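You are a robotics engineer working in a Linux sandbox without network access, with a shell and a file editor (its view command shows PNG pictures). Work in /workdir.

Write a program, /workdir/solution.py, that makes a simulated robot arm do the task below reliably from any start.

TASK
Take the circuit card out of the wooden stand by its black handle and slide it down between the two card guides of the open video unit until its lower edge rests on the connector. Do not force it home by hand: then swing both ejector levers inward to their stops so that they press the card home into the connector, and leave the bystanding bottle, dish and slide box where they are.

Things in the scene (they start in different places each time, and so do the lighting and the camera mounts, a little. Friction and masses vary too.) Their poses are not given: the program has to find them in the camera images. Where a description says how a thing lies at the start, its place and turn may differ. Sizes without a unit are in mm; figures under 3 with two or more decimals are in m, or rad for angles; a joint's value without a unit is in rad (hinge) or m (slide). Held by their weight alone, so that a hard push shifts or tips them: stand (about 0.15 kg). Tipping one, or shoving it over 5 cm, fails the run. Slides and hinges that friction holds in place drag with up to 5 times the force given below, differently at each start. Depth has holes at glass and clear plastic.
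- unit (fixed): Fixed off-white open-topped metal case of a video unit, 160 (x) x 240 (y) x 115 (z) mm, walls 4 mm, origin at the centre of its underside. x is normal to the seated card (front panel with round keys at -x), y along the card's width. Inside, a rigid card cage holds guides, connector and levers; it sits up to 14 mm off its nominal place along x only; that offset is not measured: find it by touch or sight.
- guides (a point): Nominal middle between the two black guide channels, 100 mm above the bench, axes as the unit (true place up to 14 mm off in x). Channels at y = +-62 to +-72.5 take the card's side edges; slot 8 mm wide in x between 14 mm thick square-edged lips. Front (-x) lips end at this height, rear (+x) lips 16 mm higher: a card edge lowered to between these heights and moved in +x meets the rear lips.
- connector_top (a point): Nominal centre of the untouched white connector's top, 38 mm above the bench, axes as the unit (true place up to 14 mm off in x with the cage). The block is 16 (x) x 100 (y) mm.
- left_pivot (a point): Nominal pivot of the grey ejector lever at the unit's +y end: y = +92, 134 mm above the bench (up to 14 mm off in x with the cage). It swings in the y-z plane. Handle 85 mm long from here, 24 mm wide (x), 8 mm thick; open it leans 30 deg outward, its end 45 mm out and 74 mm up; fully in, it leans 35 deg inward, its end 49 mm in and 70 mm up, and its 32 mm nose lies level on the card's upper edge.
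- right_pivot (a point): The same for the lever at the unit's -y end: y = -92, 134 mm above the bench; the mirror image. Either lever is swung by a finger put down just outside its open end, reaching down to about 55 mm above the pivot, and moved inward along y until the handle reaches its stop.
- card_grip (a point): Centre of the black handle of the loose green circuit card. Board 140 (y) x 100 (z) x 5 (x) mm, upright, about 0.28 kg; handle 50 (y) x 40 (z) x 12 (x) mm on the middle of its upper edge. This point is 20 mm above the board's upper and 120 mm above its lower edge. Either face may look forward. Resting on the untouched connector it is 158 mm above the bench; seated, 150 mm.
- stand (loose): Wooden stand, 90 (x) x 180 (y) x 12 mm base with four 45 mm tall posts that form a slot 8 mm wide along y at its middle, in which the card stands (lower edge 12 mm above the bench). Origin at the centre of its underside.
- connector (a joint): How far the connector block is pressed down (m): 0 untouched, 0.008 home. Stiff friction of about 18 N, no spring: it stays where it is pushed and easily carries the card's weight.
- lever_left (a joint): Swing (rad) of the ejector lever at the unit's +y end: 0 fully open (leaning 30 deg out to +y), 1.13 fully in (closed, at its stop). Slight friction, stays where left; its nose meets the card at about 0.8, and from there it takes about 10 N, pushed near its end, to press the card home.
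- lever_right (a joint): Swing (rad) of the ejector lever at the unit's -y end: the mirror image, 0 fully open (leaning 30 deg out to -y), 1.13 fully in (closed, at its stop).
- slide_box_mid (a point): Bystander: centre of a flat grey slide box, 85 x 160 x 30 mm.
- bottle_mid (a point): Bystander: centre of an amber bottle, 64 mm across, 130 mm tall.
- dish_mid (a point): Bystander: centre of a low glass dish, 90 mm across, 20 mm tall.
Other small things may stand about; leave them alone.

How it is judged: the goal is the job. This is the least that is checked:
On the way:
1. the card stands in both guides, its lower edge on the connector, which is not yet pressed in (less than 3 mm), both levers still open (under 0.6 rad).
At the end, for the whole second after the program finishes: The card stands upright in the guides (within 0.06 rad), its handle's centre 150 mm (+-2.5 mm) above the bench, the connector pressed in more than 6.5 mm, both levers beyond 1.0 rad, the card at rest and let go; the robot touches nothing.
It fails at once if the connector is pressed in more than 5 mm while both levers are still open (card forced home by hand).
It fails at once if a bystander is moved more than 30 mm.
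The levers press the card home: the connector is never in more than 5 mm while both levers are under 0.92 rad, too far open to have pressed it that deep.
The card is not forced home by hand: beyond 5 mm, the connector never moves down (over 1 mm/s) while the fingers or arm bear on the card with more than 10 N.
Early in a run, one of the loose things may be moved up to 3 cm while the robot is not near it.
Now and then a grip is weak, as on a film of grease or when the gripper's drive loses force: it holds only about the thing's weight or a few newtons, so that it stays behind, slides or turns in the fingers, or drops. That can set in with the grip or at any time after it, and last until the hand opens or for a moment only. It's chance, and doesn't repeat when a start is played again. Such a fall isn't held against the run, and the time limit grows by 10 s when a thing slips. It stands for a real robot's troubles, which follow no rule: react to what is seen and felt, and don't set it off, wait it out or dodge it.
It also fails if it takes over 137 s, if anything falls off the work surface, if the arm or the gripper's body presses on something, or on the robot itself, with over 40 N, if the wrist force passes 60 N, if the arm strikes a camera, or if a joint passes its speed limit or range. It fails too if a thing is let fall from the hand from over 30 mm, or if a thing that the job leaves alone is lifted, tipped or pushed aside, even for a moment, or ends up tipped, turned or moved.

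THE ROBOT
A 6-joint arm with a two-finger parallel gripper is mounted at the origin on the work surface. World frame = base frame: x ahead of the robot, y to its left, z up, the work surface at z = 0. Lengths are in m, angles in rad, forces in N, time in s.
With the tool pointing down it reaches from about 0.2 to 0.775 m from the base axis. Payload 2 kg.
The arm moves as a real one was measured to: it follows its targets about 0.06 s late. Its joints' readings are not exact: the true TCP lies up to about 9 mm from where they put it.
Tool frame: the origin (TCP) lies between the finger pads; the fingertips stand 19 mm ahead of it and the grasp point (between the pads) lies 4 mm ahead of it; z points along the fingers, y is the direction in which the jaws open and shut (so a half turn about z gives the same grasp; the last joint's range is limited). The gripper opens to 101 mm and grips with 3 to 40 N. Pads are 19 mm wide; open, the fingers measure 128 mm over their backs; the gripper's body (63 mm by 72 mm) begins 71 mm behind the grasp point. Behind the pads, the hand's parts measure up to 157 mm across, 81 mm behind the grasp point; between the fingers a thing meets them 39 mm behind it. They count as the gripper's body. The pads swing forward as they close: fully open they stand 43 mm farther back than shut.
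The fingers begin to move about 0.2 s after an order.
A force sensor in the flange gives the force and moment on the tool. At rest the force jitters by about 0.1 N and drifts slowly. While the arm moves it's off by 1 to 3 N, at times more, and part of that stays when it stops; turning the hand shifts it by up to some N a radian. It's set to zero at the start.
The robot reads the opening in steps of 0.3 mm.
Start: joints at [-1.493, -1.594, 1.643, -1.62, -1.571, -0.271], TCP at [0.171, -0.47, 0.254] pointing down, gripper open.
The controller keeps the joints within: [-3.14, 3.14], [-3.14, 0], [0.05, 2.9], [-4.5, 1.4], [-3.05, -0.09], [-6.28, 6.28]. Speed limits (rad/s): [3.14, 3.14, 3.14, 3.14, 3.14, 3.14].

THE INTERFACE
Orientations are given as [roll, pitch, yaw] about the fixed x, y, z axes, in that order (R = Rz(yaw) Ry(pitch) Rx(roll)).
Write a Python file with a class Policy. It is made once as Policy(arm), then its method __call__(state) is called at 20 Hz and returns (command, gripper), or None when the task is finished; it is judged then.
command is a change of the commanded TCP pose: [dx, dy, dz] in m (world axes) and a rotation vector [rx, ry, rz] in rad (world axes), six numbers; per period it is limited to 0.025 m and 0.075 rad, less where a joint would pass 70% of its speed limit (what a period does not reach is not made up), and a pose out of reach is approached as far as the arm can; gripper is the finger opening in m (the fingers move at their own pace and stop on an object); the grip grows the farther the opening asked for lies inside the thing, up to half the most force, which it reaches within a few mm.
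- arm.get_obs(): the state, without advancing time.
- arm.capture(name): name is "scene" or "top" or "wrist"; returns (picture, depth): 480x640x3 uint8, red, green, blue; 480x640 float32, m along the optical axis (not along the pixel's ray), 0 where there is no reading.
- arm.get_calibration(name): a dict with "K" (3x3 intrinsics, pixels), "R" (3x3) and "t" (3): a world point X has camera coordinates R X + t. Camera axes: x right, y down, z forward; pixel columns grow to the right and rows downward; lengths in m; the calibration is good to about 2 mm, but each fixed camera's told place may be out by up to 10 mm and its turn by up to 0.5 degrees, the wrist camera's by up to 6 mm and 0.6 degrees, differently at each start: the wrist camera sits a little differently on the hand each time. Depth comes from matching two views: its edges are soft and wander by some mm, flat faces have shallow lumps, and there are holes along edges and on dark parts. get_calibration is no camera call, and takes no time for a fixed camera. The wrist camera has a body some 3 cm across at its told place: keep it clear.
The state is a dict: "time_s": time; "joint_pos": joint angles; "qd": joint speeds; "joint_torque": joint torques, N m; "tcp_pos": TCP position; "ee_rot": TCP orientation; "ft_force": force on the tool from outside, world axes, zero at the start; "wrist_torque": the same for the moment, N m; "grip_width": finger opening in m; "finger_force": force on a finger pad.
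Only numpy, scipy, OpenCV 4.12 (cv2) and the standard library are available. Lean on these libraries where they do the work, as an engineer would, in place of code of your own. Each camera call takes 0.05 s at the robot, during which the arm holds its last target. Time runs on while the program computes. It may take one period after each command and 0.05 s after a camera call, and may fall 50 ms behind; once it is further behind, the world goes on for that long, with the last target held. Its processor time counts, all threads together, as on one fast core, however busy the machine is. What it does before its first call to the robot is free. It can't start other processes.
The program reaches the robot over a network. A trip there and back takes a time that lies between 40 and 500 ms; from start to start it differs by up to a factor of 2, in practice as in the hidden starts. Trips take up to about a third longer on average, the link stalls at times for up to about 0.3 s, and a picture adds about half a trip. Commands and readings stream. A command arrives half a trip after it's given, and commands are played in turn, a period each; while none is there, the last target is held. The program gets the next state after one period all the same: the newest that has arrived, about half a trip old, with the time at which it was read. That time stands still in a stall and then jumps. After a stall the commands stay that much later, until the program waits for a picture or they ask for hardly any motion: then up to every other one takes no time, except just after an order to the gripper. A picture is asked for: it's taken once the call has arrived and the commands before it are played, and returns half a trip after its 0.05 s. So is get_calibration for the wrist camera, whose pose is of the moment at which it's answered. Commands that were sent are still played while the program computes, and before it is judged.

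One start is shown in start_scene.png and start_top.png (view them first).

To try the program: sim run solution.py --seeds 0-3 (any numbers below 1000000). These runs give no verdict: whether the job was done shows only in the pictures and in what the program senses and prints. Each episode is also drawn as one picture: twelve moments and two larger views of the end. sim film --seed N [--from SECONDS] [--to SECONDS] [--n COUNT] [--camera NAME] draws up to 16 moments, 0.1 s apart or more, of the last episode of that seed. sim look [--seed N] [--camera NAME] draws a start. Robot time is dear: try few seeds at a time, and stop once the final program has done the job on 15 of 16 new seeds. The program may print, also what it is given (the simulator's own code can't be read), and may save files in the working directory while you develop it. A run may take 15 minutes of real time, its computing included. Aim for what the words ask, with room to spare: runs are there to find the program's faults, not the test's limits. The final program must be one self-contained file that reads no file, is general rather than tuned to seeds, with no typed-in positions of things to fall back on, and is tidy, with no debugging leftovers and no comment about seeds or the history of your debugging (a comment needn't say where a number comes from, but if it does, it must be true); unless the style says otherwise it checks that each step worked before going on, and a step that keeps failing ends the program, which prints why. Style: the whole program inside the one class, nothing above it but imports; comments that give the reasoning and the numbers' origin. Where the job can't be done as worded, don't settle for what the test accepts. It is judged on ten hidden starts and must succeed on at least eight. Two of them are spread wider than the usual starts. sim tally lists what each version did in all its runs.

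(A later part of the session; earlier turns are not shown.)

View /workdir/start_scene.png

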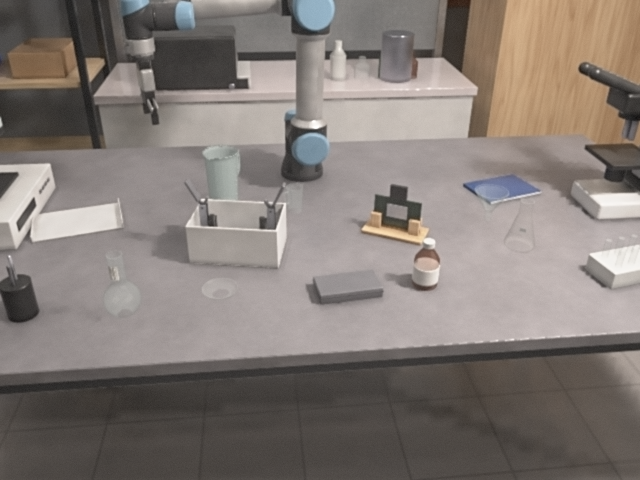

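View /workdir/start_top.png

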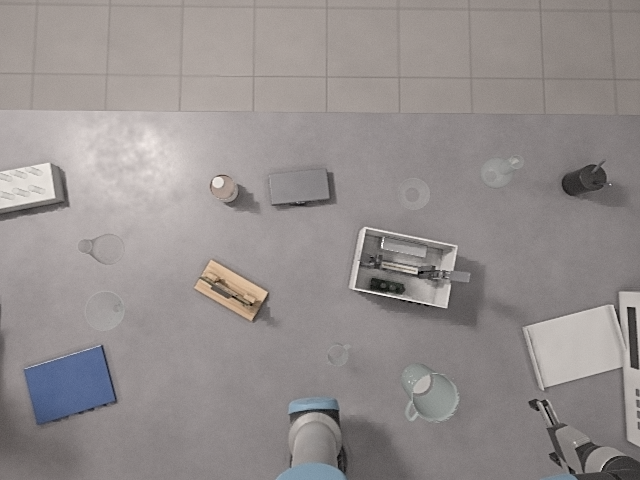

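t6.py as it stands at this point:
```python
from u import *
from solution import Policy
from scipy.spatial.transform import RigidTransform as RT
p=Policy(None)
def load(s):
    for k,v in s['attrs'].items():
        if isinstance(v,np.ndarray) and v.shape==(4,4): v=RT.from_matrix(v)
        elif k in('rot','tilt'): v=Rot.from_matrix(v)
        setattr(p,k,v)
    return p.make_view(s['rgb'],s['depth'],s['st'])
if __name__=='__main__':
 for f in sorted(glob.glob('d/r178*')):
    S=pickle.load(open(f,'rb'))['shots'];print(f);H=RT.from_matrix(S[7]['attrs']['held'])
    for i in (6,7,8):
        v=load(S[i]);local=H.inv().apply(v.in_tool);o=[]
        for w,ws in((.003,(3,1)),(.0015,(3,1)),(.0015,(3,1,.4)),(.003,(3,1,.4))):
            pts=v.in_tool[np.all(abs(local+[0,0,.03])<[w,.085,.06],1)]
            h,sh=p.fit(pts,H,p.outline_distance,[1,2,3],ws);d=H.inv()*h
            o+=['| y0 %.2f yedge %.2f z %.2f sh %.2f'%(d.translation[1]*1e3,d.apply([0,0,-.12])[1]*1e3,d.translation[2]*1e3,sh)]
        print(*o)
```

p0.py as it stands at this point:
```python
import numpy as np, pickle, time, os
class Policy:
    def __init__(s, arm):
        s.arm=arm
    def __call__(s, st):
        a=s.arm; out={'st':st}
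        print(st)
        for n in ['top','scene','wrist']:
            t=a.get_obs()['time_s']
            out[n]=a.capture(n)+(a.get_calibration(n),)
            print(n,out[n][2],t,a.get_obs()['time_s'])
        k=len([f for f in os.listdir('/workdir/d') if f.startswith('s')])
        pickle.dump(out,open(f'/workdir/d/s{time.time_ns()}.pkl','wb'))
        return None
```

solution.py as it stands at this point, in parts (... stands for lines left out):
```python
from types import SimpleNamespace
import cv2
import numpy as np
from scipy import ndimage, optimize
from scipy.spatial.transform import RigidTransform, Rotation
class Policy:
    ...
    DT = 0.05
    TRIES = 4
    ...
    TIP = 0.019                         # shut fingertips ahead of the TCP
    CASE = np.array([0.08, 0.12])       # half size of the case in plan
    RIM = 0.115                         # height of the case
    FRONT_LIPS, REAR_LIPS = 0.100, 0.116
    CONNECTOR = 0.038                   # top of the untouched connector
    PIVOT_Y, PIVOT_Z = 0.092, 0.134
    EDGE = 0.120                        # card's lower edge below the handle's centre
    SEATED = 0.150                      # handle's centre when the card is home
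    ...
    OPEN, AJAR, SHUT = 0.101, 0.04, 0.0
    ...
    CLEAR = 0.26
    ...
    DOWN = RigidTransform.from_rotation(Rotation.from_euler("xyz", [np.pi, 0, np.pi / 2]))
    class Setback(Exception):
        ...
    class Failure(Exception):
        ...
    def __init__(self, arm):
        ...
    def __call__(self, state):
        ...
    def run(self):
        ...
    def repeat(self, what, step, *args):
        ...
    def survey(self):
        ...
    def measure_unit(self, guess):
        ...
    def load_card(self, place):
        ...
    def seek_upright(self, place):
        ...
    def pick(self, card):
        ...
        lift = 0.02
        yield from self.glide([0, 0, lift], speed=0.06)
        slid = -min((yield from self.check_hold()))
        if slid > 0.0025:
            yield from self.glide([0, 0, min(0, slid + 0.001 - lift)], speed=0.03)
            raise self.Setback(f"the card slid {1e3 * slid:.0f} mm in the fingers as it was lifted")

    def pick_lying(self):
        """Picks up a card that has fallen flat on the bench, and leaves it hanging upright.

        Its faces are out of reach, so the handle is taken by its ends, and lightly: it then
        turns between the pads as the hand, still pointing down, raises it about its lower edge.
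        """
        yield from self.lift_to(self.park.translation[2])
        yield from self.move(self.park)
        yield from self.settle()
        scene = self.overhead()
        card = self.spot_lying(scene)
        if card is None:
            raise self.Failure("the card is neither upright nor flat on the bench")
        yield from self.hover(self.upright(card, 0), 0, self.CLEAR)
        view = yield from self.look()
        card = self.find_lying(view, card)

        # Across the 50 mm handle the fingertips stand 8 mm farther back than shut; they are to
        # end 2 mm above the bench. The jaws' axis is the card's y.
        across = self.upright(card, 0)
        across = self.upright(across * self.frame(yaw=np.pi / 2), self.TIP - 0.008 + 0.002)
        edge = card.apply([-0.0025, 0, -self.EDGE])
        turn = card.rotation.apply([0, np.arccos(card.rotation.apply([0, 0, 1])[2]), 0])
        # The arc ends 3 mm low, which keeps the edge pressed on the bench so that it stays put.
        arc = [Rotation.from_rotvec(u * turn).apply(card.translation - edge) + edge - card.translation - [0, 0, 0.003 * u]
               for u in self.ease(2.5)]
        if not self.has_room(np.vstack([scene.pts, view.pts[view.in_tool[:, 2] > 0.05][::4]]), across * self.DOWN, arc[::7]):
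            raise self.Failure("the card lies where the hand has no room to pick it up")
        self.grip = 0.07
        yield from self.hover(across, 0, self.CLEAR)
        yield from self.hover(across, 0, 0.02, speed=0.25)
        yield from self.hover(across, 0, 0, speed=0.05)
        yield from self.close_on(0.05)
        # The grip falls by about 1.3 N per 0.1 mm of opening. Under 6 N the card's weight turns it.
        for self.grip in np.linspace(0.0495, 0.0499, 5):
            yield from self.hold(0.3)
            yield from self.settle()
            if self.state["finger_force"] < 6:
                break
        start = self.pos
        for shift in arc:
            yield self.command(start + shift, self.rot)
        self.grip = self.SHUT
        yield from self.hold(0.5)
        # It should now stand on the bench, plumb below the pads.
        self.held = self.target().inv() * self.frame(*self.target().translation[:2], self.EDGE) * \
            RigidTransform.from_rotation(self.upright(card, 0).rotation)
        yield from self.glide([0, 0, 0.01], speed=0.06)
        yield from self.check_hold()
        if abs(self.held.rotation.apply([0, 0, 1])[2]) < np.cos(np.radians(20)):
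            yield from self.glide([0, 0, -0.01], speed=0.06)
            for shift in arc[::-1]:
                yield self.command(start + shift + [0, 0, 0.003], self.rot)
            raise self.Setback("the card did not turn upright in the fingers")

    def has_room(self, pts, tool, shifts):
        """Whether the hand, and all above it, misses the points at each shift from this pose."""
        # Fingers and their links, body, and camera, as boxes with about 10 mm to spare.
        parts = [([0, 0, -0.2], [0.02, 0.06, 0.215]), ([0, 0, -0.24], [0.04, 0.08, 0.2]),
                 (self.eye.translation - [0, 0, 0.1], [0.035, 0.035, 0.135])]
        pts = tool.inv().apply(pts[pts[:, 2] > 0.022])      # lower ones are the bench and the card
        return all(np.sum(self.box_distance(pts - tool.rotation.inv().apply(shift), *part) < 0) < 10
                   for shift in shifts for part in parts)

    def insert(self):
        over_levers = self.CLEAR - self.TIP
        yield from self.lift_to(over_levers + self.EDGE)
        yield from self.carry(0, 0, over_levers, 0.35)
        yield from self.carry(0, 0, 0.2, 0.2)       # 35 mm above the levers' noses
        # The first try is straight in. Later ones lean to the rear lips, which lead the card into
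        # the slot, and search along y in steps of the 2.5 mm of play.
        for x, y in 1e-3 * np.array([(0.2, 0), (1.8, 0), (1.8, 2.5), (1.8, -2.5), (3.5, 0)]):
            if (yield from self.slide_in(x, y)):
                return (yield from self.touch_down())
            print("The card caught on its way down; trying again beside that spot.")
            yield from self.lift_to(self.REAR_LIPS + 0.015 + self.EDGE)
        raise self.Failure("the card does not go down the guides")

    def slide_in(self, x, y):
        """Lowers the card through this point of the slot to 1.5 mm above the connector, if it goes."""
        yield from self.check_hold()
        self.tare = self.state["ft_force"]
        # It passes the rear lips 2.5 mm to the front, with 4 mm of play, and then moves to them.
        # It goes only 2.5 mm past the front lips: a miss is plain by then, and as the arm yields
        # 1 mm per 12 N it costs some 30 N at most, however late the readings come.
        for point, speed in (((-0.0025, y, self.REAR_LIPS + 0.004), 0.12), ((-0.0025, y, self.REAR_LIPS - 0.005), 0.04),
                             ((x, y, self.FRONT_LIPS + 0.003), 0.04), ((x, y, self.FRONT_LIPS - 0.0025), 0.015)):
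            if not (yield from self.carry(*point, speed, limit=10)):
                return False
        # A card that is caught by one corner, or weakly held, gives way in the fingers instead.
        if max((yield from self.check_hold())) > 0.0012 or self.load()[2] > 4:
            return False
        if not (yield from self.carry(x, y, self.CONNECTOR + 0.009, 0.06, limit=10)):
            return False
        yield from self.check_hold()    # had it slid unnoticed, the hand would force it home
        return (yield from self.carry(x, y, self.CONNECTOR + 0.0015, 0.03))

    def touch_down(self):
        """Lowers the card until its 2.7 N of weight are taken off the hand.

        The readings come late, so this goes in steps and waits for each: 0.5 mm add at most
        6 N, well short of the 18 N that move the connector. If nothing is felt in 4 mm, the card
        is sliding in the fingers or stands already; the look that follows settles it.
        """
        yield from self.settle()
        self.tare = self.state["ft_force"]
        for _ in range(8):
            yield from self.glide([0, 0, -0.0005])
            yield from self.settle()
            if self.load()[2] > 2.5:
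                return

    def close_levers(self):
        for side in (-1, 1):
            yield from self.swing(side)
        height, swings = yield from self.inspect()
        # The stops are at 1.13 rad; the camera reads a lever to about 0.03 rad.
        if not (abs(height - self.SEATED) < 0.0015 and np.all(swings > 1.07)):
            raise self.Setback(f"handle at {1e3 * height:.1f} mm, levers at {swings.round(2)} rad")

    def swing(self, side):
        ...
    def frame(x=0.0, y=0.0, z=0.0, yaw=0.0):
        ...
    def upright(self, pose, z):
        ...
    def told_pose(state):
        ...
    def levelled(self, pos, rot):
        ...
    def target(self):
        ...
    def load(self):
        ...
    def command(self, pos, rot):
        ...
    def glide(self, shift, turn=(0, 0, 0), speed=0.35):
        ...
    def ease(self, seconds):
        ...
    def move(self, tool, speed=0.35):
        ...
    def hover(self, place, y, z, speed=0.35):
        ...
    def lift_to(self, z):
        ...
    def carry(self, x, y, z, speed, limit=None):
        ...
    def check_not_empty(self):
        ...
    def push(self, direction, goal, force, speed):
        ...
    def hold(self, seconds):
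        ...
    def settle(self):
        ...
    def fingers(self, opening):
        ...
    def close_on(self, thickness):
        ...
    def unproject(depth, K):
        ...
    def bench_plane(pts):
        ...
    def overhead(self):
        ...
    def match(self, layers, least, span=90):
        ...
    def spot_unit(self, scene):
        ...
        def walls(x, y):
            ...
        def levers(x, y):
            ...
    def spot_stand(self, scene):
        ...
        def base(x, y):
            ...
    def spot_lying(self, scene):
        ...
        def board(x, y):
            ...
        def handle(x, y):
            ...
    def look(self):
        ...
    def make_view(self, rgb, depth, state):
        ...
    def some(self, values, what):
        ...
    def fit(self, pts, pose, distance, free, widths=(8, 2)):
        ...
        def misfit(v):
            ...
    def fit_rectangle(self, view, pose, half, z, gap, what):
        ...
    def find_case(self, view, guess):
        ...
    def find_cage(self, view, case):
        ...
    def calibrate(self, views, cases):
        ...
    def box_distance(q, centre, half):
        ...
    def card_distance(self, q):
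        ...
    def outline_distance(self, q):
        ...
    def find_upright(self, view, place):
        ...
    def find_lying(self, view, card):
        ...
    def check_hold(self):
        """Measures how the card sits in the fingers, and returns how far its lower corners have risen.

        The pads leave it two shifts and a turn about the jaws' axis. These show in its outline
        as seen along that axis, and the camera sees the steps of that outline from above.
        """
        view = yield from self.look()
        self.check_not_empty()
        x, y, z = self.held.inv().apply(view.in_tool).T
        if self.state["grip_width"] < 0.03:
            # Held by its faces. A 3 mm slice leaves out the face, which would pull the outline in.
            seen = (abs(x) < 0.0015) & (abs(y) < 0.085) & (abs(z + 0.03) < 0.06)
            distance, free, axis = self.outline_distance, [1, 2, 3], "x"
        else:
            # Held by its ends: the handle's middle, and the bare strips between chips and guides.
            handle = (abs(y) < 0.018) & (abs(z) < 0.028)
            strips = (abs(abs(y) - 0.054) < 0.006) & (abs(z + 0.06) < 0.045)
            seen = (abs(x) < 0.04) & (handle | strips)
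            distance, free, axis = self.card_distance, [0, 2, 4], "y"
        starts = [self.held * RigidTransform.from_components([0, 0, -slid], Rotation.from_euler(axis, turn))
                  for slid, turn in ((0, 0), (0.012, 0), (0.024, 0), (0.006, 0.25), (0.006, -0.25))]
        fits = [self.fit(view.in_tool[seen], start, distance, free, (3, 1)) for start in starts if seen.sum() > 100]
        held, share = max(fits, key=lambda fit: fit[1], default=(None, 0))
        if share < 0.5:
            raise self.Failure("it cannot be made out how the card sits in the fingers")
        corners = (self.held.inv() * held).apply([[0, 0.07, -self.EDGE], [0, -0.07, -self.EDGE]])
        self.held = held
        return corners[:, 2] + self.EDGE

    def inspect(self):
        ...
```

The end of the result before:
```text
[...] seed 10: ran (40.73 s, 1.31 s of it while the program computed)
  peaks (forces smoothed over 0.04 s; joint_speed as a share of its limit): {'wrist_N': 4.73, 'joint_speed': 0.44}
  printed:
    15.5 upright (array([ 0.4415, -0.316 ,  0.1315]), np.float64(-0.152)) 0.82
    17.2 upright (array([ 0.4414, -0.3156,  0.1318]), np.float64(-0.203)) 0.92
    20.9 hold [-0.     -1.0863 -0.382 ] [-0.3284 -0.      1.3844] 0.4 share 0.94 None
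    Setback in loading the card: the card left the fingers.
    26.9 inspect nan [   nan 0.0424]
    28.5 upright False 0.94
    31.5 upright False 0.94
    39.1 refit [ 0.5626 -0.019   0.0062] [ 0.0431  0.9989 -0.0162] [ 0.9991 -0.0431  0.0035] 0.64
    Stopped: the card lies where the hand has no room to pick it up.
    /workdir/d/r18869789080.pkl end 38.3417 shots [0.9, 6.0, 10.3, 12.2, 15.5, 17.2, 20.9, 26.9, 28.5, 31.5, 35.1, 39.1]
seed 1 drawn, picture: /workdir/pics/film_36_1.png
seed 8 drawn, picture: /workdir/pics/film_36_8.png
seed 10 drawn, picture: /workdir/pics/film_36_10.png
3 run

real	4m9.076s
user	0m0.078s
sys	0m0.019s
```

```bash
cd /workdir; python3 - <<'E'
s=open('solution.py').read()
def rep(a,b):
    global s
    assert s.count(a)==1,a
    s=s.replace(a,b)
a=s.index('    def pick_lying(');b=s.index('    def has_room(')
s=s[:a]+'''    def pick_lying(self):
        """Picks up a card that has fallen flat on the bench, and leaves it hanging upright.

        Its faces are out of reach, so the handle is taken by its ends, and lightly: it then
        turns between the pads as the hand, still pointing down, raises it about its lower edge.
        """
        yield from self.lift_to(self.park.translation[2])
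        yield from self.move(self.park)
        yield from self.settle()
        scene = self.overhead()
        card = self.spot_lying(scene)
        if card is None:
            raise self.Failure("the card is neither upright nor flat on the bench")
        yield from self.hover(self.upright(card, 0), 0, self.CLEAR)
        view = yield from self.look()
        card = self.find_lying(view, card)

        # Jaws along the card's y. At 50 mm of opening the fingertips stand 11 mm ahead of the
        # TCP; they are to end 2 mm above the underside of the 12 mm handle.
        plumb = self.upright(card, 0)
        grasp = self.upright(plumb * self.frame(yaw=np.pi / 2), card.translation[2] + 0.007)
        # The arc ends 3 mm low, which keeps the edge pressed on the bench so that it stays put.
        radius = card.translation - card.apply([-0.0025, 0, -self.EDGE])
        turn = card.rotation.apply([0, np.arccos(card.rotation.apply([0, 0, 1])[2]), 0])
        arc = [Rotation.from_rotvec(u * turn).apply(radius) - radius - [0, 0, 0.003 * u] for u in self.ease(2.5)]
        around = np.vstack([scene.pts, view.pts[view.in_tool[:, 2] > 0.05][::4]])
        if not self.has_room(around, grasp * self.DOWN, arc[::7]):
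            raise self.Failure("the card lies where the hand has no room to pick it up")

        self.grip = 0.07
        yield from self.hover(grasp, 0, self.CLEAR)
        yield from self.hover(grasp, 0, 0.02, speed=0.25)
        yield from self.hover(grasp, 0, 0, speed=0.05)
        yield from self.close_on(0.05)
        # The grip fades over the last half millimetre. Under 6 N the card's weight turns it.
        for opening in np.linspace(0.0495, 0.0499, 5):
            self.grip = opening
            yield from self.hold(0.3)
            yield from self.settle()
            if self.state["finger_force"] < 6:
                break
        start = self.pos
        for shift in arc:
            yield self.command(start + shift, self.rot)
        self.grip = self.SHUT
        yield from self.hold(0.5)

        # It should now stand on the bench, plumb below the pads.
        tool = self.target()
        self.held = tool.inv() * RigidTransform.from_components([*tool.translation[:2], self.EDGE], plumb.rotation)
        yield from self.glide([0, 0, 0.01], speed=0.06)
        yield from self.check_hold()
        if abs(self.held.rotation.apply([0, 0, 1])[2]) < np.cos(np.radians(20)):
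            # Lay it back the way it came, a little higher, so that letting go does not drop it.
            yield from self.glide([0, 0, -0.005], speed=0.06)
            for shift in arc[::-1]:
                yield self.command(start + shift + [0, 0, 0.005], self.rot)
            raise self.Setback("the card did not turn upright in the fingers")

'''+s[b:]
open('solution.py','w').write(s)
E
cat > fault.txt <<'E'

_B2 = Policy
class Policy(_B2):
    def __init__(self, arm):
        super().__init__(arm); import os
        n = len([f for f in os.listdir('/workdir/d') if f.startswith('tok')]); open('/workdir/d/tok%d_%d' % (n, os.getpid()), 'w')
        self._mode = MODES[n % len(MODES)]; print('MODE', self._mode)
    def measure_unit(self, g):
        yield from super().measure_unit(g)
        m = self._mode
        if m[0] == 'off': self.cage = self.cage * self.frame(m[1], m[2])
    def insert(self):
        first = not hasattr(self, '_dropped') and self._mode[0] != 'off'; self._dropped = 1; p0 = self.pos.copy(); n = 0
        for c in super().insert():
            at_unit = np.hypot(*(self.pos - self.cage.translation)[:2]) < 0.02
            go = {'stand': self.pos[2] > 0.20, 'guides': at_unit and self.pos[2] - self.rise < 0.20, 'off': 0}[self._mode[0]]
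            if first and n == 0 and go: self.grip = 0.016; n = 1
            elif n:
                n += 1
                if n == 10: self.grip = 0
            yield c
E
sed -i "s/MODES/[('off',-0.003,0),('off',0,0.004),('stand',),('guides',)]/g" fault.txt; rm -f d/tok*
cat solution.py trace.txt fault.txt wrap.txt > dev.py; time sim run dev.py --seeds 2,3,7,12 > o.txt; cat o.txt
```

View /workdir/pics/film_36_10.png

```text
seed 2: ran (63.64 s, 1.36 s of it while the program computed)
  peaks (forces smoothed over 0.04 s; joint_speed as a share of its limit): {'wrist_N': 28.77, 'joint_speed': 0.44}
  printed:
    MODE ('off', -0.003, 0)
    13.9 upright (array([ 0.5883, -0.1582,  0.1317]), np.float64(-0.398)) 0.85
    15.2 upright (array([ 0.5892, -0.1582,  0.1319]), np.float64(-0.376)) 0.90
    18.4 hold [-0.     -0.253  -0.3009] [ 0.3883 -0.      1.3026] 0.3 share 0.94 None
    22.5 hold [0.     0.2058 0.0149] [ 0.4806 -0.      1.2883] 0.3 share 0.93 None
    25.5 hold [-0.     -0.5047  0.0542] [ 0.5767 -0.      1.236 ] 0.5 share 0.86 [-2.8 -1.  19.2]
    The card caught on its way down; trying again beside that spot.
    26.9 hold [-0.      0.1572  0.0068] [ 0.4614 -0.      1.2284] 0.4 share 0.94 [ 0.2 -0.3 -1.1]
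    29.1 hold [ 0.      0.4725 -0.0649] [ 0.529  -0.      1.2944] 0.2 share 0.85 [ 0.8 -0.2  1.6]
    31.3 hold [ 0.      0.2289 -0.0261] [ 0.506  -0.      1.3207] 0.1 share 0.77 [ 1.9 -0.2  1. ]
    35.0 touch 0.0025 [-2.1 -0.1  7.9]
    37.9 inspect 0.1579 [ nan 0.01]
    48.5 push -0.0016 [ -8.6 -28.    2.4]
    59.6 push -0.0017 [ 9.5 27.2 -4.9]
    62.1 inspect 0.1502 [1.1363 1.111 ]
    Done: the card is home and both levers are at their stops.
    /workdir/d/r19212239079.pkl end 61.6917 shots [0.7, 5.4, 9.5, 11.1, 13.9, 15.2, 18.4, 22.5, 25.5, 26.9, 29.1, 31.3, 37.9, 62.1]
seed 3: ran (39.1 s, 1.31 s of it while the program computed)
  peaks (forces smoothed over 0.04 s; joint_speed as a share of its limit): {'wrist_N': 11.11, 'joint_speed': 0.44}
  printed:
    MODE ('off', 0, 0.004)
    12.6 upright (array([0.5842, 0.1143, 0.1316]), np.float64(-0.364)) 0.87
    14.0 upright (array([0.5849, 0.1143, 0.1317]), np.float64(-0.387)) 0.90
    17.3 hold [ 0.     -0.5351 -0.1228] [ 0.4487 -0.      1.1268] 0.5 share 0.93 None
    21.3 hold [ 0.     -0.0244  0.0013] [ 0.4407 -0.      1.1255] 0.5 share 0.92 None
    The card caught on its way down; trying again beside that spot.
    23.5 hold [ 0.      0.0936 -5.0664] [ 0.3892 -0.      6.1916] 0.4 share 0.90 [ 0.4 -0.1 -0.8]
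    26.1 hold [0.     1.1377 0.0977] [ 0.4427 -0.      6.0992] 0.1 share 0.86 [-1.7 -4.9 12.5]
    The card caught on its way down; trying again beside that spot.
    27.4 hold [ 0.     -1.3363 -0.0745] [ 0.3365 -0.      6.1802] 0.5 share 0.87 [ 0.3 -1.3  0.7]
    29.7 hold [-0.      1.4534  0.0708] [ 0.4572 -0.      6.1178] 0.1 share 0.86 [-2.2 -4.3 13. ]
    The card caught on its way down; trying again beside that spot.
    31.0 hold [-0.     -1.7167 -0.1094] [ 0.1982 -0.      6.2367] 0.6 share 0.87 [-0.3 -0.7  0.2]
    33.3 hold [-0.      2.2141 -0.0157] [ 0.4344 -0.      6.271 ] 0.4 share 0.90 [-0.8  0.4  7.4]
    The card caught on its way down; trying again beside that spot.
    34.6 hold [-0.     -1.6556  0.0446] [ 0.3832 -0.      6.2374] 0.4 share 0.88 [-0.   2.2 -0.7]
    37.0 hold [-0.      1.8545  0.1049] [ 0.5669 -0.      6.1454] 0.4 share 0.87 [-4.8 -3.3 12.5]
    The card caught on its way down; trying again beside that spot.
    Stopped: the card does not go down the guides.
    /workdir/d/r19150156828.pkl end 37.4917 shots [0.7, 4.3, 8.4, 10.0, 12.6, 14.0, 17.3, 21.3, 23.5, 26.1, 27.4, 29.7, 31.0, 33.3, 34.6, 37.0]
seed 7: ran (66.26 s, 0.97 s of it while the program computed)
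  peaks (forces smoothed over 0.04 s; joint_speed as a share of its limit): {'wrist_N': 28.52, 'joint_speed': 0.44}
  printed:
    MODE ('guides',)
    13.2 upright (array([0.5635, 0.1507, 0.1316]), np.float64(0.067)) 0.79
    14.8 upright (array([0.5643, 0.151 , 0.1318]), np.float64(0.045)) 0.92
    18.2 hold [-0.     -0.388  -0.4533] [ 0.4239 -0.      1.456 ] 0.4 share 0.83 None
    22.1 hold [-0.     -0.5818 -3.9285] [ 0.111  -0.      5.3828] 0.5 share 0.83 None
    25.2 hold [ 0.      0.687  -0.0984] [ 0.3563 -0.      5.4844] 0.3 share 0.81 [ 0.2 -0.3  0.4]
    27.5 hold [ -0.       1.5877 -11.2706] [ 2.2746 -0.     16.7665] 0.5 share 0.74 [-1.   0.5  8. ]
    33.3 touch 0.0035 [-0.3  1.2  6.8]
    36.4 inspect 0.1564 [   nan 0.0745]
    49.5 push -0.0017 [ -3.9 -27.3  -6.7]
    62.0 push -0.0017 [ 5.  26.9  0.2]
    64.7 inspect 0.1501 [1.1334 1.1256]
    Done: the card is home and both levers are at their stops.
    /workdir/d/r19224906785.pkl end 64.0667 shots [0.9, 4.6, 8.9, 10.5, 13.2, 14.8, 18.2, 22.1, 25.2, 27.5, 36.4, 64.7]
seed 12: ran (71.28 s, 1.45 s of it while the program computed)
  peaks (forces smoothed over 0.04 s; joint_speed as a share of its limit): {'wrist_N': 24.63, 'joint_speed': 0.44}
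  printed:
    MODE ('stand',)
    12.5 upright (array([0.4189, 0.137 , 0.1318]), np.float64(-0.276)) 0.85
    13.9 upright (array([0.4201, 0.1374, 0.1318]), np.float64(-0.234)) 0.92
    17.1 hold [-0.     -0.9107 -0.1052] [0.1666 0.     1.1101] 0.5 share 0.89 None
    Setback in loading the card: the card left the fingers.
    22.0 inspect nan [   nan 0.0497]
    23.2 upright False 0.89
    25.8 upright (array([0.4202, 0.1342, 0.1317]), np.float64(-0.274)) 0.84
    27.2 upright (array([0.419 , 0.1355, 0.1319]), np.float64(-0.241)) 0.92
    30.5 hold [ 0.     -0.6116 -0.2496] [0.366  0.     1.2536] 0.5 share 0.81 None
    34.7 hold [ 0.     -0.0357 -0.056 ] [0.35   0.     1.3095] 0.5 share 0.86 None
    37.8 hold [-0.      0.1409  0.0766] [0.452  0.     1.2337] 0.5 share 0.83 [0.1 0.  0.4]
    39.9 hold [ 0.      0.3195 -0.0808] [0.5571 0.     1.3156] 0.4 share 0.74 [-0.3  0.8  0.4]
    42.5 touch 0.0015 [-0.2  0.8  3.2]
    45.4 inspect 0.1581 [   nan 0.0509]
    56.3 push -0.0020 [ -2.8 -23.9  -7.1]
    67.1 push -0.0017 [ 4.1 23.6  0.3]
    69.7 inspect 0.1504 [1.1217 1.1132]
    Done: the card is home and both levers are at their stops.
    /workdir/d/r19234242879.pkl end 69.2167 shots [0.7, 4.0, 8.1, 9.6, 12.5, 13.9, 17.1, 22.0, 23.2, 25.8, 27.2, 30.5, 34.7, 37.8, 39.9, 45.4, 69.7]
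seed 2 drawn, picture: /workdir/pics/film_40_2.png
seed 3 drawn, picture: /workdir/pics/film_40_3.png
seed 7 drawn, picture: /workdir/pics/film_40_7.png
seed 12 drawn, picture: /workdir/pics/film_40_12.png
4 run

real	3m16.165s
user	0m0.070s
sys	0m0.024s
```

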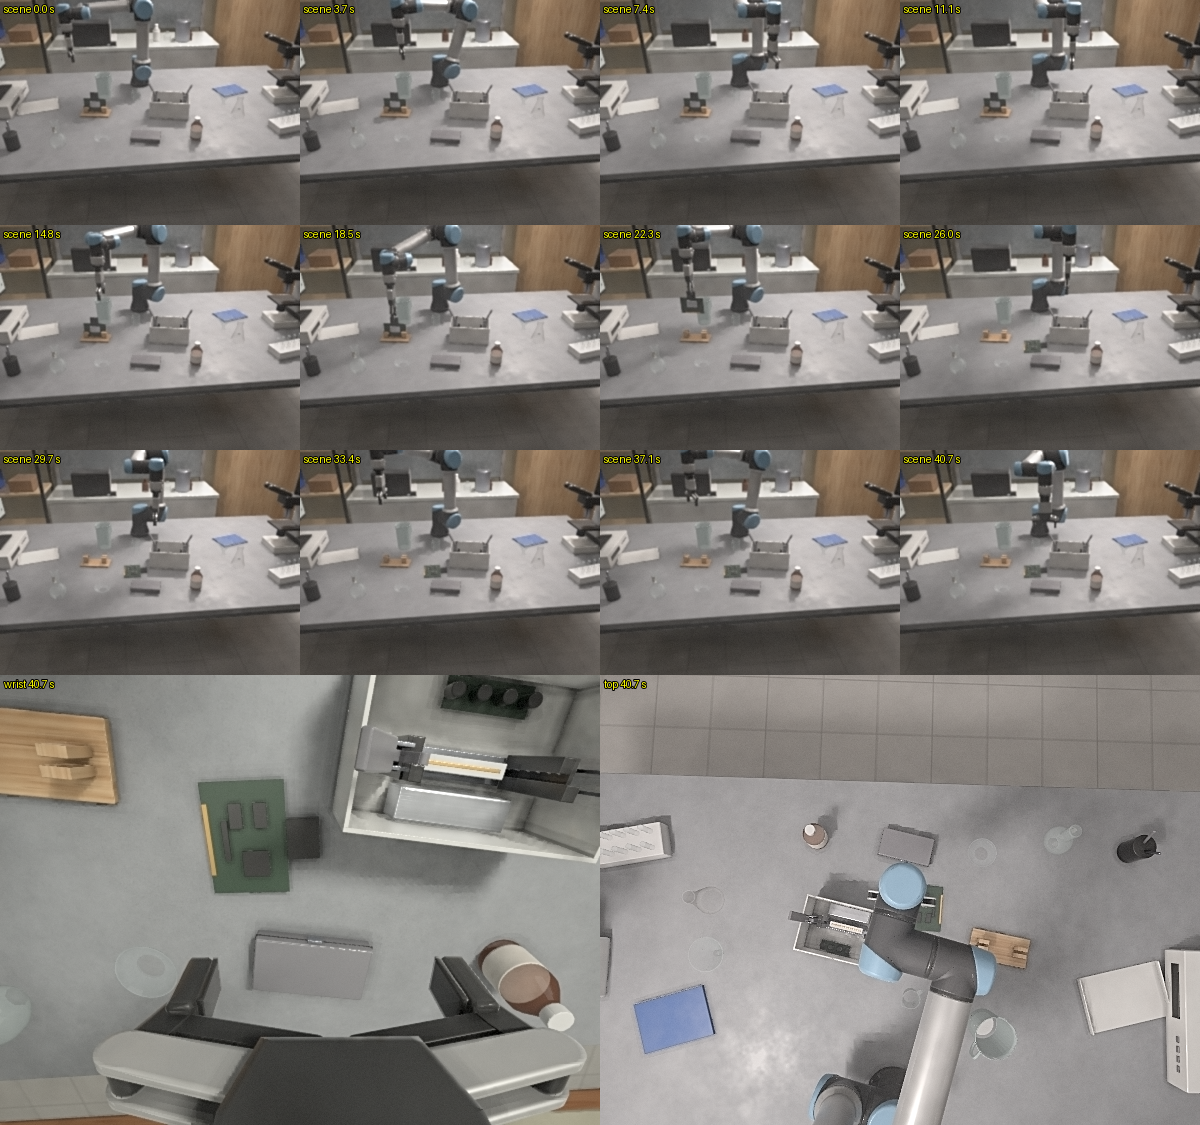

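```bash
cd /workdir; python3 - <<'E'
s=open('solution.py').read()
def rep(a,b):
    global s
    assert s.count(a)==1,a
    s=s.replace(a,b)
rep('''            if (yield from self.slide_in(x, y)):
                return (yield from self.touch_down())
''','''            if (yield from self.enter_guides(x, y)) and (yield from self.touch_down(x, y)):
                return
''')
rep('''    def slide_in(self, x, y):
        """Lowers the card through this point of the slot to 1.5 mm above the connector, if it goes."""''','''    def enter_guides(self, x, y):
        """Lowers the card into the guides at this point of the slot; returns whether it went in."""''')
a=s.index('        if max((yield from self.check_hold())) > 0.0012');b=s.index('    def close_levers(')
s=s[:a]+'''        return max((yield from self.check_hold())) < 0.0012 and self.load()[2] < 4

    def touch_down(self, x, y):
        """Lowers the card until the connector carries it; returns whether it got there.

        Should the card slide in the fingers, it arrives early, and readings come too late to stop
        on. So the last 20 mm go in steps, waiting for each. Steps of 3 mm cannot press the
        connector more than 2 mm; the final ones of 0.5 mm add 6 N, and it takes 18 N to move.
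        """
        if not (yield from self.carry(x, y, self.CONNECTOR + 0.02, 0.06, limit=10)):
            return False
        yield from self.check_hold()
        coarse, fine = np.arange(0.0165, 0.001, -0.003), np.arange(0.001, -0.0025, -0.0005)
        for gap in np.r_[coarse, fine]:
            if gap > self.gap():
                continue
            before = self.load()[2]
            yield from self.carry(x, y, self.CONNECTOR + gap, 0.03)
            yield from self.settle()
            # The hand is first relieved of the card's 2.7 N of weight.
            if self.load()[2] > max(3, before + 1.5):
                break
        yield from self.check_hold()
        return self.gap() < 0.002

    def gap(self):
        """Height of the held card's lower edge above the untouched connector."""
        return (self.target() * self.held).apply([0, 0, -self.EDGE])[2] - self.CONNECTOR

'''+s[b:]
open('solution.py','w').write(s)
t=open('trace.txt').read().replace("def touch_down(self):","def touch_down(self, *a):").replace("z = self.pos[2]; yield from super().touch_down(); print(self._t(), 'touch %.4f' % (z - self.pos[2]), self.load().round(1))","r = yield from super().touch_down(*a); print(self._t(), 'touch %.4f' % self.gap(), r, self.load().round(1)); return r")
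open('trace.txt','w').write(t)
E
cat > probe.txt <<'E'

_B2 = Policy
class Policy(_B2):
    def touch_down(self, x, y):
        yield from self.carry(0, 0, 0.096, 0.02)
        for s in (1, -1):
            yield from self.carry(0, 0, 0.096, 0.02); yield from self.settle(); f0 = self.state['wrist_torque']; out = []
            for d in np.arange(0.001, 0.0046, 0.0005):
                yield from self.carry(0, s * d, 0.096, 0.02); yield from self.settle()
                f = self.cage.rotation.inv().apply(self.state['wrist_torque'] - f0)[0] / 0.4; out.append(round(-s * f, 1))
                if abs(f) > 1.5: break
            print('probe y (1, 1.5, ...)', s, np.array(out))
        raise self.Failure('probed')
E
cat solution.py trace.txt probe.txt wrap.txt > dev.py; time sim run dev.py --seeds 3,13,15,16 > o.txt; grep -v upright o.txt
```

```text
seed 3: ran (35.24 s, 0.93 s of it while the program computed)
  peaks (forces smoothed over 0.04 s; joint_speed as a share of its limit): {'wrist_N': 4.58, 'joint_speed': 0.44}
  printed:
    17.5 hold [ 0.     -0.2428 -0.2959] [0.5491 0.     1.2985] 0.4 share 0.94 None
    21.5 hold [ 0.     -0.174  -1.8733] [ 0.6299 -0.      3.1727] 0.5 share 0.90 None
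    24.6 hold [ 0.      0.1242 -0.0327] [ 0.5408 -0.      3.2049] 0.4 share 0.83 [-0.2  0.5 -0. ]
    probe y (1, 1.5, ...) 1 [0.  0.  0.6 1.3 1.9]
    probe y (1, 1.5, ...) -1 [0.  0.  0.  0.  0.  0.  0.7 1.4]
    Stopped: probed.
    /workdir/d/r19390271681.pkl end 33.4583 shots [0.7, 4.2, 8.4, 10.0, 12.6, 14.1, 17.5, 21.5, 24.6]
seed 13: ran (37.53 s, 1.07 s of it while the program computed)
  peaks (forces smoothed over 0.04 s; joint_speed as a share of its limit): {'wrist_N': 4.37, 'joint_speed': 0.44}
  printed:
    18.4 hold [ 0.     -0.5431 -0.3287] [0.249  0.     1.3313] 0.4 share 0.96 None
    22.9 hold [-0.      0.0255 -0.0725] [ 0.1365 -0.      1.4031] 0.3 share 0.96 None
    26.2 hold [-0.     -0.1171  0.0974] [0.3577 0.     1.3074] 0.5 share 0.87 [-0.  -0.1  1. ]
    probe y (1, 1.5, ...) 1 [0.  0.5 1.2 1.8]
    probe y (1, 1.5, ...) -1 [-0.  -0.  -0.  -0.  -0.  -0.   0.1  0.9]
    Stopped: probed.
    /workdir/d/r19385372963.pkl end 35.6167 shots [0.9, 4.2, 8.5, 10.3, 13.4, 14.9, 18.4, 22.9, 26.2]
seed 15: ran (40.93 s, 1.18 s of it while the program computed)
  peaks (forces smoothed over 0.04 s; joint_speed as a share of its limit): {'wrist_N': 4.77, 'joint_speed': 0.44}
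  printed:
    19.7 hold [ 0.     -1.1282 -0.2274] [-0.0668 -0.      1.2321] 0.5 share 0.93 None
    24.1 hold [-0.     -0.0193 -0.0114] [-0.0234 -0.      1.2439] 0.5 share 0.92 None
    27.3 hold [-0.      0.5717 -0.0996] [ 0.004  -0.      1.3451] 0.3 share 0.84 [ 0.3 -0.1  0.6]
    probe y (1, 1.5, ...) 1 [-0.  -0.   0.2  0.5  0.5  0.5  0.5  0.5]
    probe y (1, 1.5, ...) -1 [0.2 0.4 0.4 0.4 0.4 0.5 0.5 0.5]
    Stopped: probed.
    /workdir/d/r19396028070.pkl end 39.0417 shots [0.9, 5.7, 10.1, 11.7, 14.7, 16.3, 19.7, 24.1, 27.3]
seed 16: ran (35.13 s, 0.7 s of it while the program computed)
  peaks (forces smoothed over 0.04 s; joint_speed as a share of its limit): {'wrist_N': 4.25, 'joint_speed': 0.44}
  printed:
    17.5 hold [-0.     -0.5365 -0.3294] [0.2341 0.     1.3319] 0.4 share 0.94 None
    21.9 hold [ 0.     -0.1855  0.0276] [0.1512 0.     1.3038] 0.4 share 0.90 None
    25.0 hold [-0.      0.472  -0.0912] [0.3073 0.     1.3966] 0.3 share 0.85 [-0.2 -0.  -0.2]
    probe y (1, 1.5, ...) 1 [ 0.  -0.   0.1  0.7  1.4  2. ]
    probe y (1, 1.5, ...) -1 [-0.  -0.  -0.   0.   0.   0.6  1.3  2. ]
    Stopped: probed.
    /workdir/d/r19391145886.pkl end 33.475 shots [0.6, 4.3, 8.4, 10.0, 13.0, 14.4, 17.5, 21.9, 25.0]
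seed 3 drawn, picture: /workdir/pics/film_44_3.png
seed 13 drawn, picture: /workdir/pics/film_44_13.png
seed 15 drawn, picture: /workdir/pics/film_44_15.png
seed 16 drawn, picture: /workdir/pics/film_44_16.png
4 run

real	1m43.937s
user	0m0.056s
sys	0m0.029s
```

```bash
cd /workdir; cat > t7.py <<'E'
from t6 import *
A=[]
for f in sorted(glob.glob('d/r19[123]*'))+sorted(glob.glob('d/r178*')):
    S=pickle.load(open(f,'rb'))['shots'];H=RT.from_matrix(S[7]['attrs']['held'])
    for i in (6,7):
        v=load(S[i]);local=H.inv().apply(v.in_tool)
        pts=v.in_tool[np.all(abs(local+[0,0,.03])<[.0015,.085,.06],1)]
        h0,sh=p.fit(pts,H,p.outline_distance,[1,2,3],(3,1));o=[]
        x,y,z=h0.inv().apply(pts).T
        for m in (z>-1,(z>-.023)&(y<.066),(z>-.023)&(y<.066)&(y>-.02)&(p.outline_distance(np.c_[x,y,z])**2<.002**2)):
            h,sh=p.fit(pts[m],h0,p.outline_distance,[1,2,3],(1,))
            w=v.tool*h
            o+=[h.translation[0]*1e3,h.apply([0,0,-.12])[0]*1e3,w.rotation.apply([0,1,0])[2]*1e3]
        print(f[3:9],i,np.array(o).round(2));A.append(o)
print(np.mean(A,0),np.std(A,0))
E
python3 t7.py
```

```text
191501 6 [ 0.45 -0.54 -8.67  0.55 -0.3  -7.53  0.57 -0.26 -7.39]
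191501 7 [ 0.44 -0.56  8.97  0.59 -0.06 11.9   0.59 -0.04 12.04]
192122 6 [ 0.39 -0.25 -5.35  0.37 -0.53 -7.5   0.38 -0.52 -7.52]
192122 7 [  0.48  -0.05  -8.82   0.42  -0.29 -10.34   0.44  -0.26 -10.22]
192249 6 [ 0.42 -0.39 -6.54  0.5  -0.12 -4.93  0.51 -0.04 -4.37]
192249 7 [ 0.11 -1.    5.47  0.23 -0.58  7.95  0.24 -0.54  8.24]
192342 6 [ 0.17 -0.92 -8.8   0.18 -0.87 -8.51  0.19 -0.93 -9.09]
192342 7 [-43.75   7.85 438.92 -43.75   7.85 438.92 -43.75   7.85 438.92]
193853 6 [ 0.25 -0.54 -6.58  0.36 -0.1  -3.77  0.36 -0.04 -3.32]
193853 7 [ 0.14 -0.52 12.58  0.14 -0.44 13.24  0.15 -0.44 13.17]
193902 6 [ 0.55 -0.24 -6.94  0.56 -0.24 -7.05  0.57 -0.18 -6.65]
193902 7 [ 0.63 -0.43  6.86  0.74 -0.03  9.25  0.74 -0.04  9.13]
193911 6 [ 0.23 -0.54 -5.93  0.34 -0.24 -4.34  0.34 -0.25 -4.43]
193911 7 [ 0.15 -0.72 11.64  0.21 -0.64 11.88  0.23 -0.54 12.49]
193960 6 [-0.07 -1.12 -8.51  0.03 -0.9  -7.52  0.03 -0.94 -7.83]
193960 7 [ -0.02  -1.15 -12.55   0.09  -0.77 -10.36   0.08  -0.76 -10.19]
178442 6 [ 0.19 -0.65 -6.93  0.26 -0.55 -6.68  0.27 -0.55 -6.75]
178442 7 [ 0.2  -0.53 18.29  0.18 -0.77 16.51  0.19 -0.78 16.34]
178505 6 [ 0.53  0.03 -4.12  0.46 -0.14 -4.99  0.46 -0.15 -5.03]
178505 7 [ 0.43 -0.51 14.56  0.42 -0.49 14.74  0.43 -0.49 14.74]
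178531 6 [-0.36 -0.96 -4.7  -0.37 -1.15 -6.23 -0.37 -1.12 -5.94]
178531 7 [-0.19 -1.06 -6.63 -0.23 -1.35 -8.66 -0.22 -1.25 -7.95]
178552 6 [-0.16 -0.88 -5.87 -0.07 -0.51 -3.56 -0.06 -0.58 -4.17]
178552 7 [-0.09 -0.83 -6.74 -0.01 -0.61 -5.63  0.01 -0.59 -5.56]
[-1.6196 -0.2706 16.8157 -1.5758 -0.1606 17.3671 -1.5668 -0.1424 17.4437] [ 8.7884  1.7229 88.443   8.7977  1.7044 88.3407  8.7996  1.7011 88.3251]
numpy/_core/fromnumeric.py:3860: RuntimeWarning: Mean of empty slice.
  return _methods._mean(a, axis=axis, dtype=dtype,
numpy/_core/_methods.py:144: RuntimeWarning: invalid value encountered in scalar divide
  ret = ret.dtype.type(ret / rcount)
```

```bash
cd /workdir; python3 - <<'E'
s=open('solution.py').read()
def rep(a,b):
    global s
    assert s.count(a)==1,a
    s=s.replace(a,b)
rep('''            distance, free, axis = self.outline_distance, [1, 2, 3], "x"
''','''            # Depth puts the narrow board too far off: level cards read as tilted by -6.5 mrad.
            distance, free, axis, bias = self.outline_distance, [1, 2, 3], "x", -0.0065
''')
rep('''            distance, free, axis = self.card_distance, [0, 2, 4], "y"
''','''            distance, free, axis, bias = self.card_distance, [0, 2, 4], "y", 0.0
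''')
rep('''        corners = (self.held.inv()''','''        held = held * RigidTransform.from_rotation(Rotation.from_euler(axis, -bias))
        corners = (self.held.inv()''')
open('solution.py','w').write(s)
E
cat solution.py trace.txt probe.txt wrap.txt > dev.py; time sim run dev.py --seeds 13,17,18,19 > o.txt; grep -v upright o.txt
```

```text
seed 13: ran (38.23 s, 0.98 s of it while the program computed)
  peaks (forces smoothed over 0.04 s; joint_speed as a share of its limit): {'wrist_N': 4.49, 'joint_speed': 0.44}
  printed:
    18.4 hold [ 0.      0.8407 -0.3242] [ 0.3887 -0.      1.325 ] 0.2 share 0.96 None
    22.9 hold [-0.     -0.312   0.1084] [ 0.4083 -0.      1.217 ] 0.1 share 0.96 None
    26.2 hold [ 0.     -0.0559  0.0138] [ 0.5036 -0.      1.2032] 0.0 share 0.87 [ 0.  -0.2  0.7]
    probe y (1, 1.5, ...) 1 [ 0.  -0.  -0.   0.5  1.3  2. ]
    probe y (1, 1.5, ...) -1 [0.  0.  0.  0.  0.1 0.8 1.5]
    Stopped: probed.
    /workdir/d/r19590906902.pkl end 36.3333 shots [0.9, 4.2, 8.4, 10.2, 13.2, 14.9, 18.4, 22.9, 26.2]
seed 17: ran (46.53 s, 1.21 s of it while the program computed)
  peaks (forces smoothed over 0.04 s; joint_speed as a share of its limit): {'wrist_N': 6.48, 'joint_speed': 0.44}
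  printed:
    19.3 hold [  0.       0.4383 -20.186 ] [-0.0593 -0.     21.1871] 0.2 share 0.91 None
    Setback in loading the card: the card slid 20 mm in the fingers as it was lifted.
    27.6 hold [ 0.      0.9608 -0.4098] [ 0.1215 -0.      1.4127] 0.4 share 0.95 None
    31.5 hold [-0.     -0.5928  0.1336] [ 0.1881 -0.      1.2805] 0.1 share 0.96 None
    34.8 hold [ 0.     -0.1228 -0.016 ] [-0.038  -0.      1.2969] 0.1 share 0.90 [ 0.3 -0.3 -0.4]
    probe y (1, 1.5, ...) 1 [ 0.   0.  -0.   0.   0.4  1.2  1.9]
    probe y (1, 1.5, ...) -1 [-0.  -0.   0.   0.2  1.   1.7]
    Stopped: probed.
    /workdir/d/r19620953996.pkl end 44.6583 shots [0.9, 5.6, 9.8, 11.6, 14.3, 16.0, 19.3, 22.5, 24.1, 27.6, 31.5, 34.8]
seed 18: ran (35.64 s, 0.82 s of it while the program computed)
  peaks (forces smoothed over 0.04 s; joint_speed as a share of its limit): {'wrist_N': 4.24, 'joint_speed': 0.44}
  printed:
    17.2 hold [-0.      0.2253 -0.1672] [ 0.6113 -0.      1.1678] 0.2 share 0.94 None
    21.8 hold [-0.      0.126   0.0242] [ 0.5971 -0.      1.1436] 0.1 share 0.95 None
    24.8 hold [ 0.     -0.042  -0.0516] [ 0.4737 -0.      1.1949] 0.1 share 0.86 [-0.2  0.1 -0.2]
    probe y (1, 1.5, ...) 1 [-0.  -0.   0.   0.7  1.4  2. ]
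    probe y (1, 1.5, ...) -1 [-0.  -0.  -0.   0.  -0.   0.5  1.3  2. ]
    Stopped: probed.
    /workdir/d/r19585060780.pkl end 33.9 shots [0.7, 4.3, 8.4, 9.8, 12.9, 14.2, 17.2, 21.8, 24.8]
seed 19: ran (39.03 s, 0.89 s of it while the program computed)
  peaks (forces smoothed over 0.04 s; joint_speed as a share of its limit): {'wrist_N': 4.34, 'joint_speed': 0.44}
  printed:
    18.9 hold [-0.      0.2487 -0.2942] [-0.0789 -0.      1.2946] 0.2 share 0.94 None
    23.1 hold [-0.     -0.1515  0.0628] [-0.0101 -0.      1.2319] 0.1 share 0.95 None
    26.5 hold [-0.      0.4846 -0.034 ] [ 0.064  -0.      1.2665] 0.2 share 0.85 [-0.1 -0.2  0.1]
    probe y (1, 1.5, ...) 1 [ 0.   0.   0.  -0.   0.2  0.9  1.6]
    probe y (1, 1.5, ...) -1 [-0.  -0.  -0.   0.4  1.1  1.9]
    Stopped: probed.
    /workdir/d/r19592005368.pkl end 37.075 shots [1.0, 4.8, 9.0, 10.8, 13.8, 15.3, 18.9, 23.1, 26.5]
seed 13 drawn, picture: /workdir/pics/film_48_13.png
seed 17 drawn, picture: /workdir/pics/film_48_17.png
seed 18 drawn, picture: /workdir/pics/film_48_18.png
seed 19 drawn, picture: /workdir/pics/film_48_19.png
4 run

real	2m7.111s
user	0m0.055s
sys	0m0.031s
```

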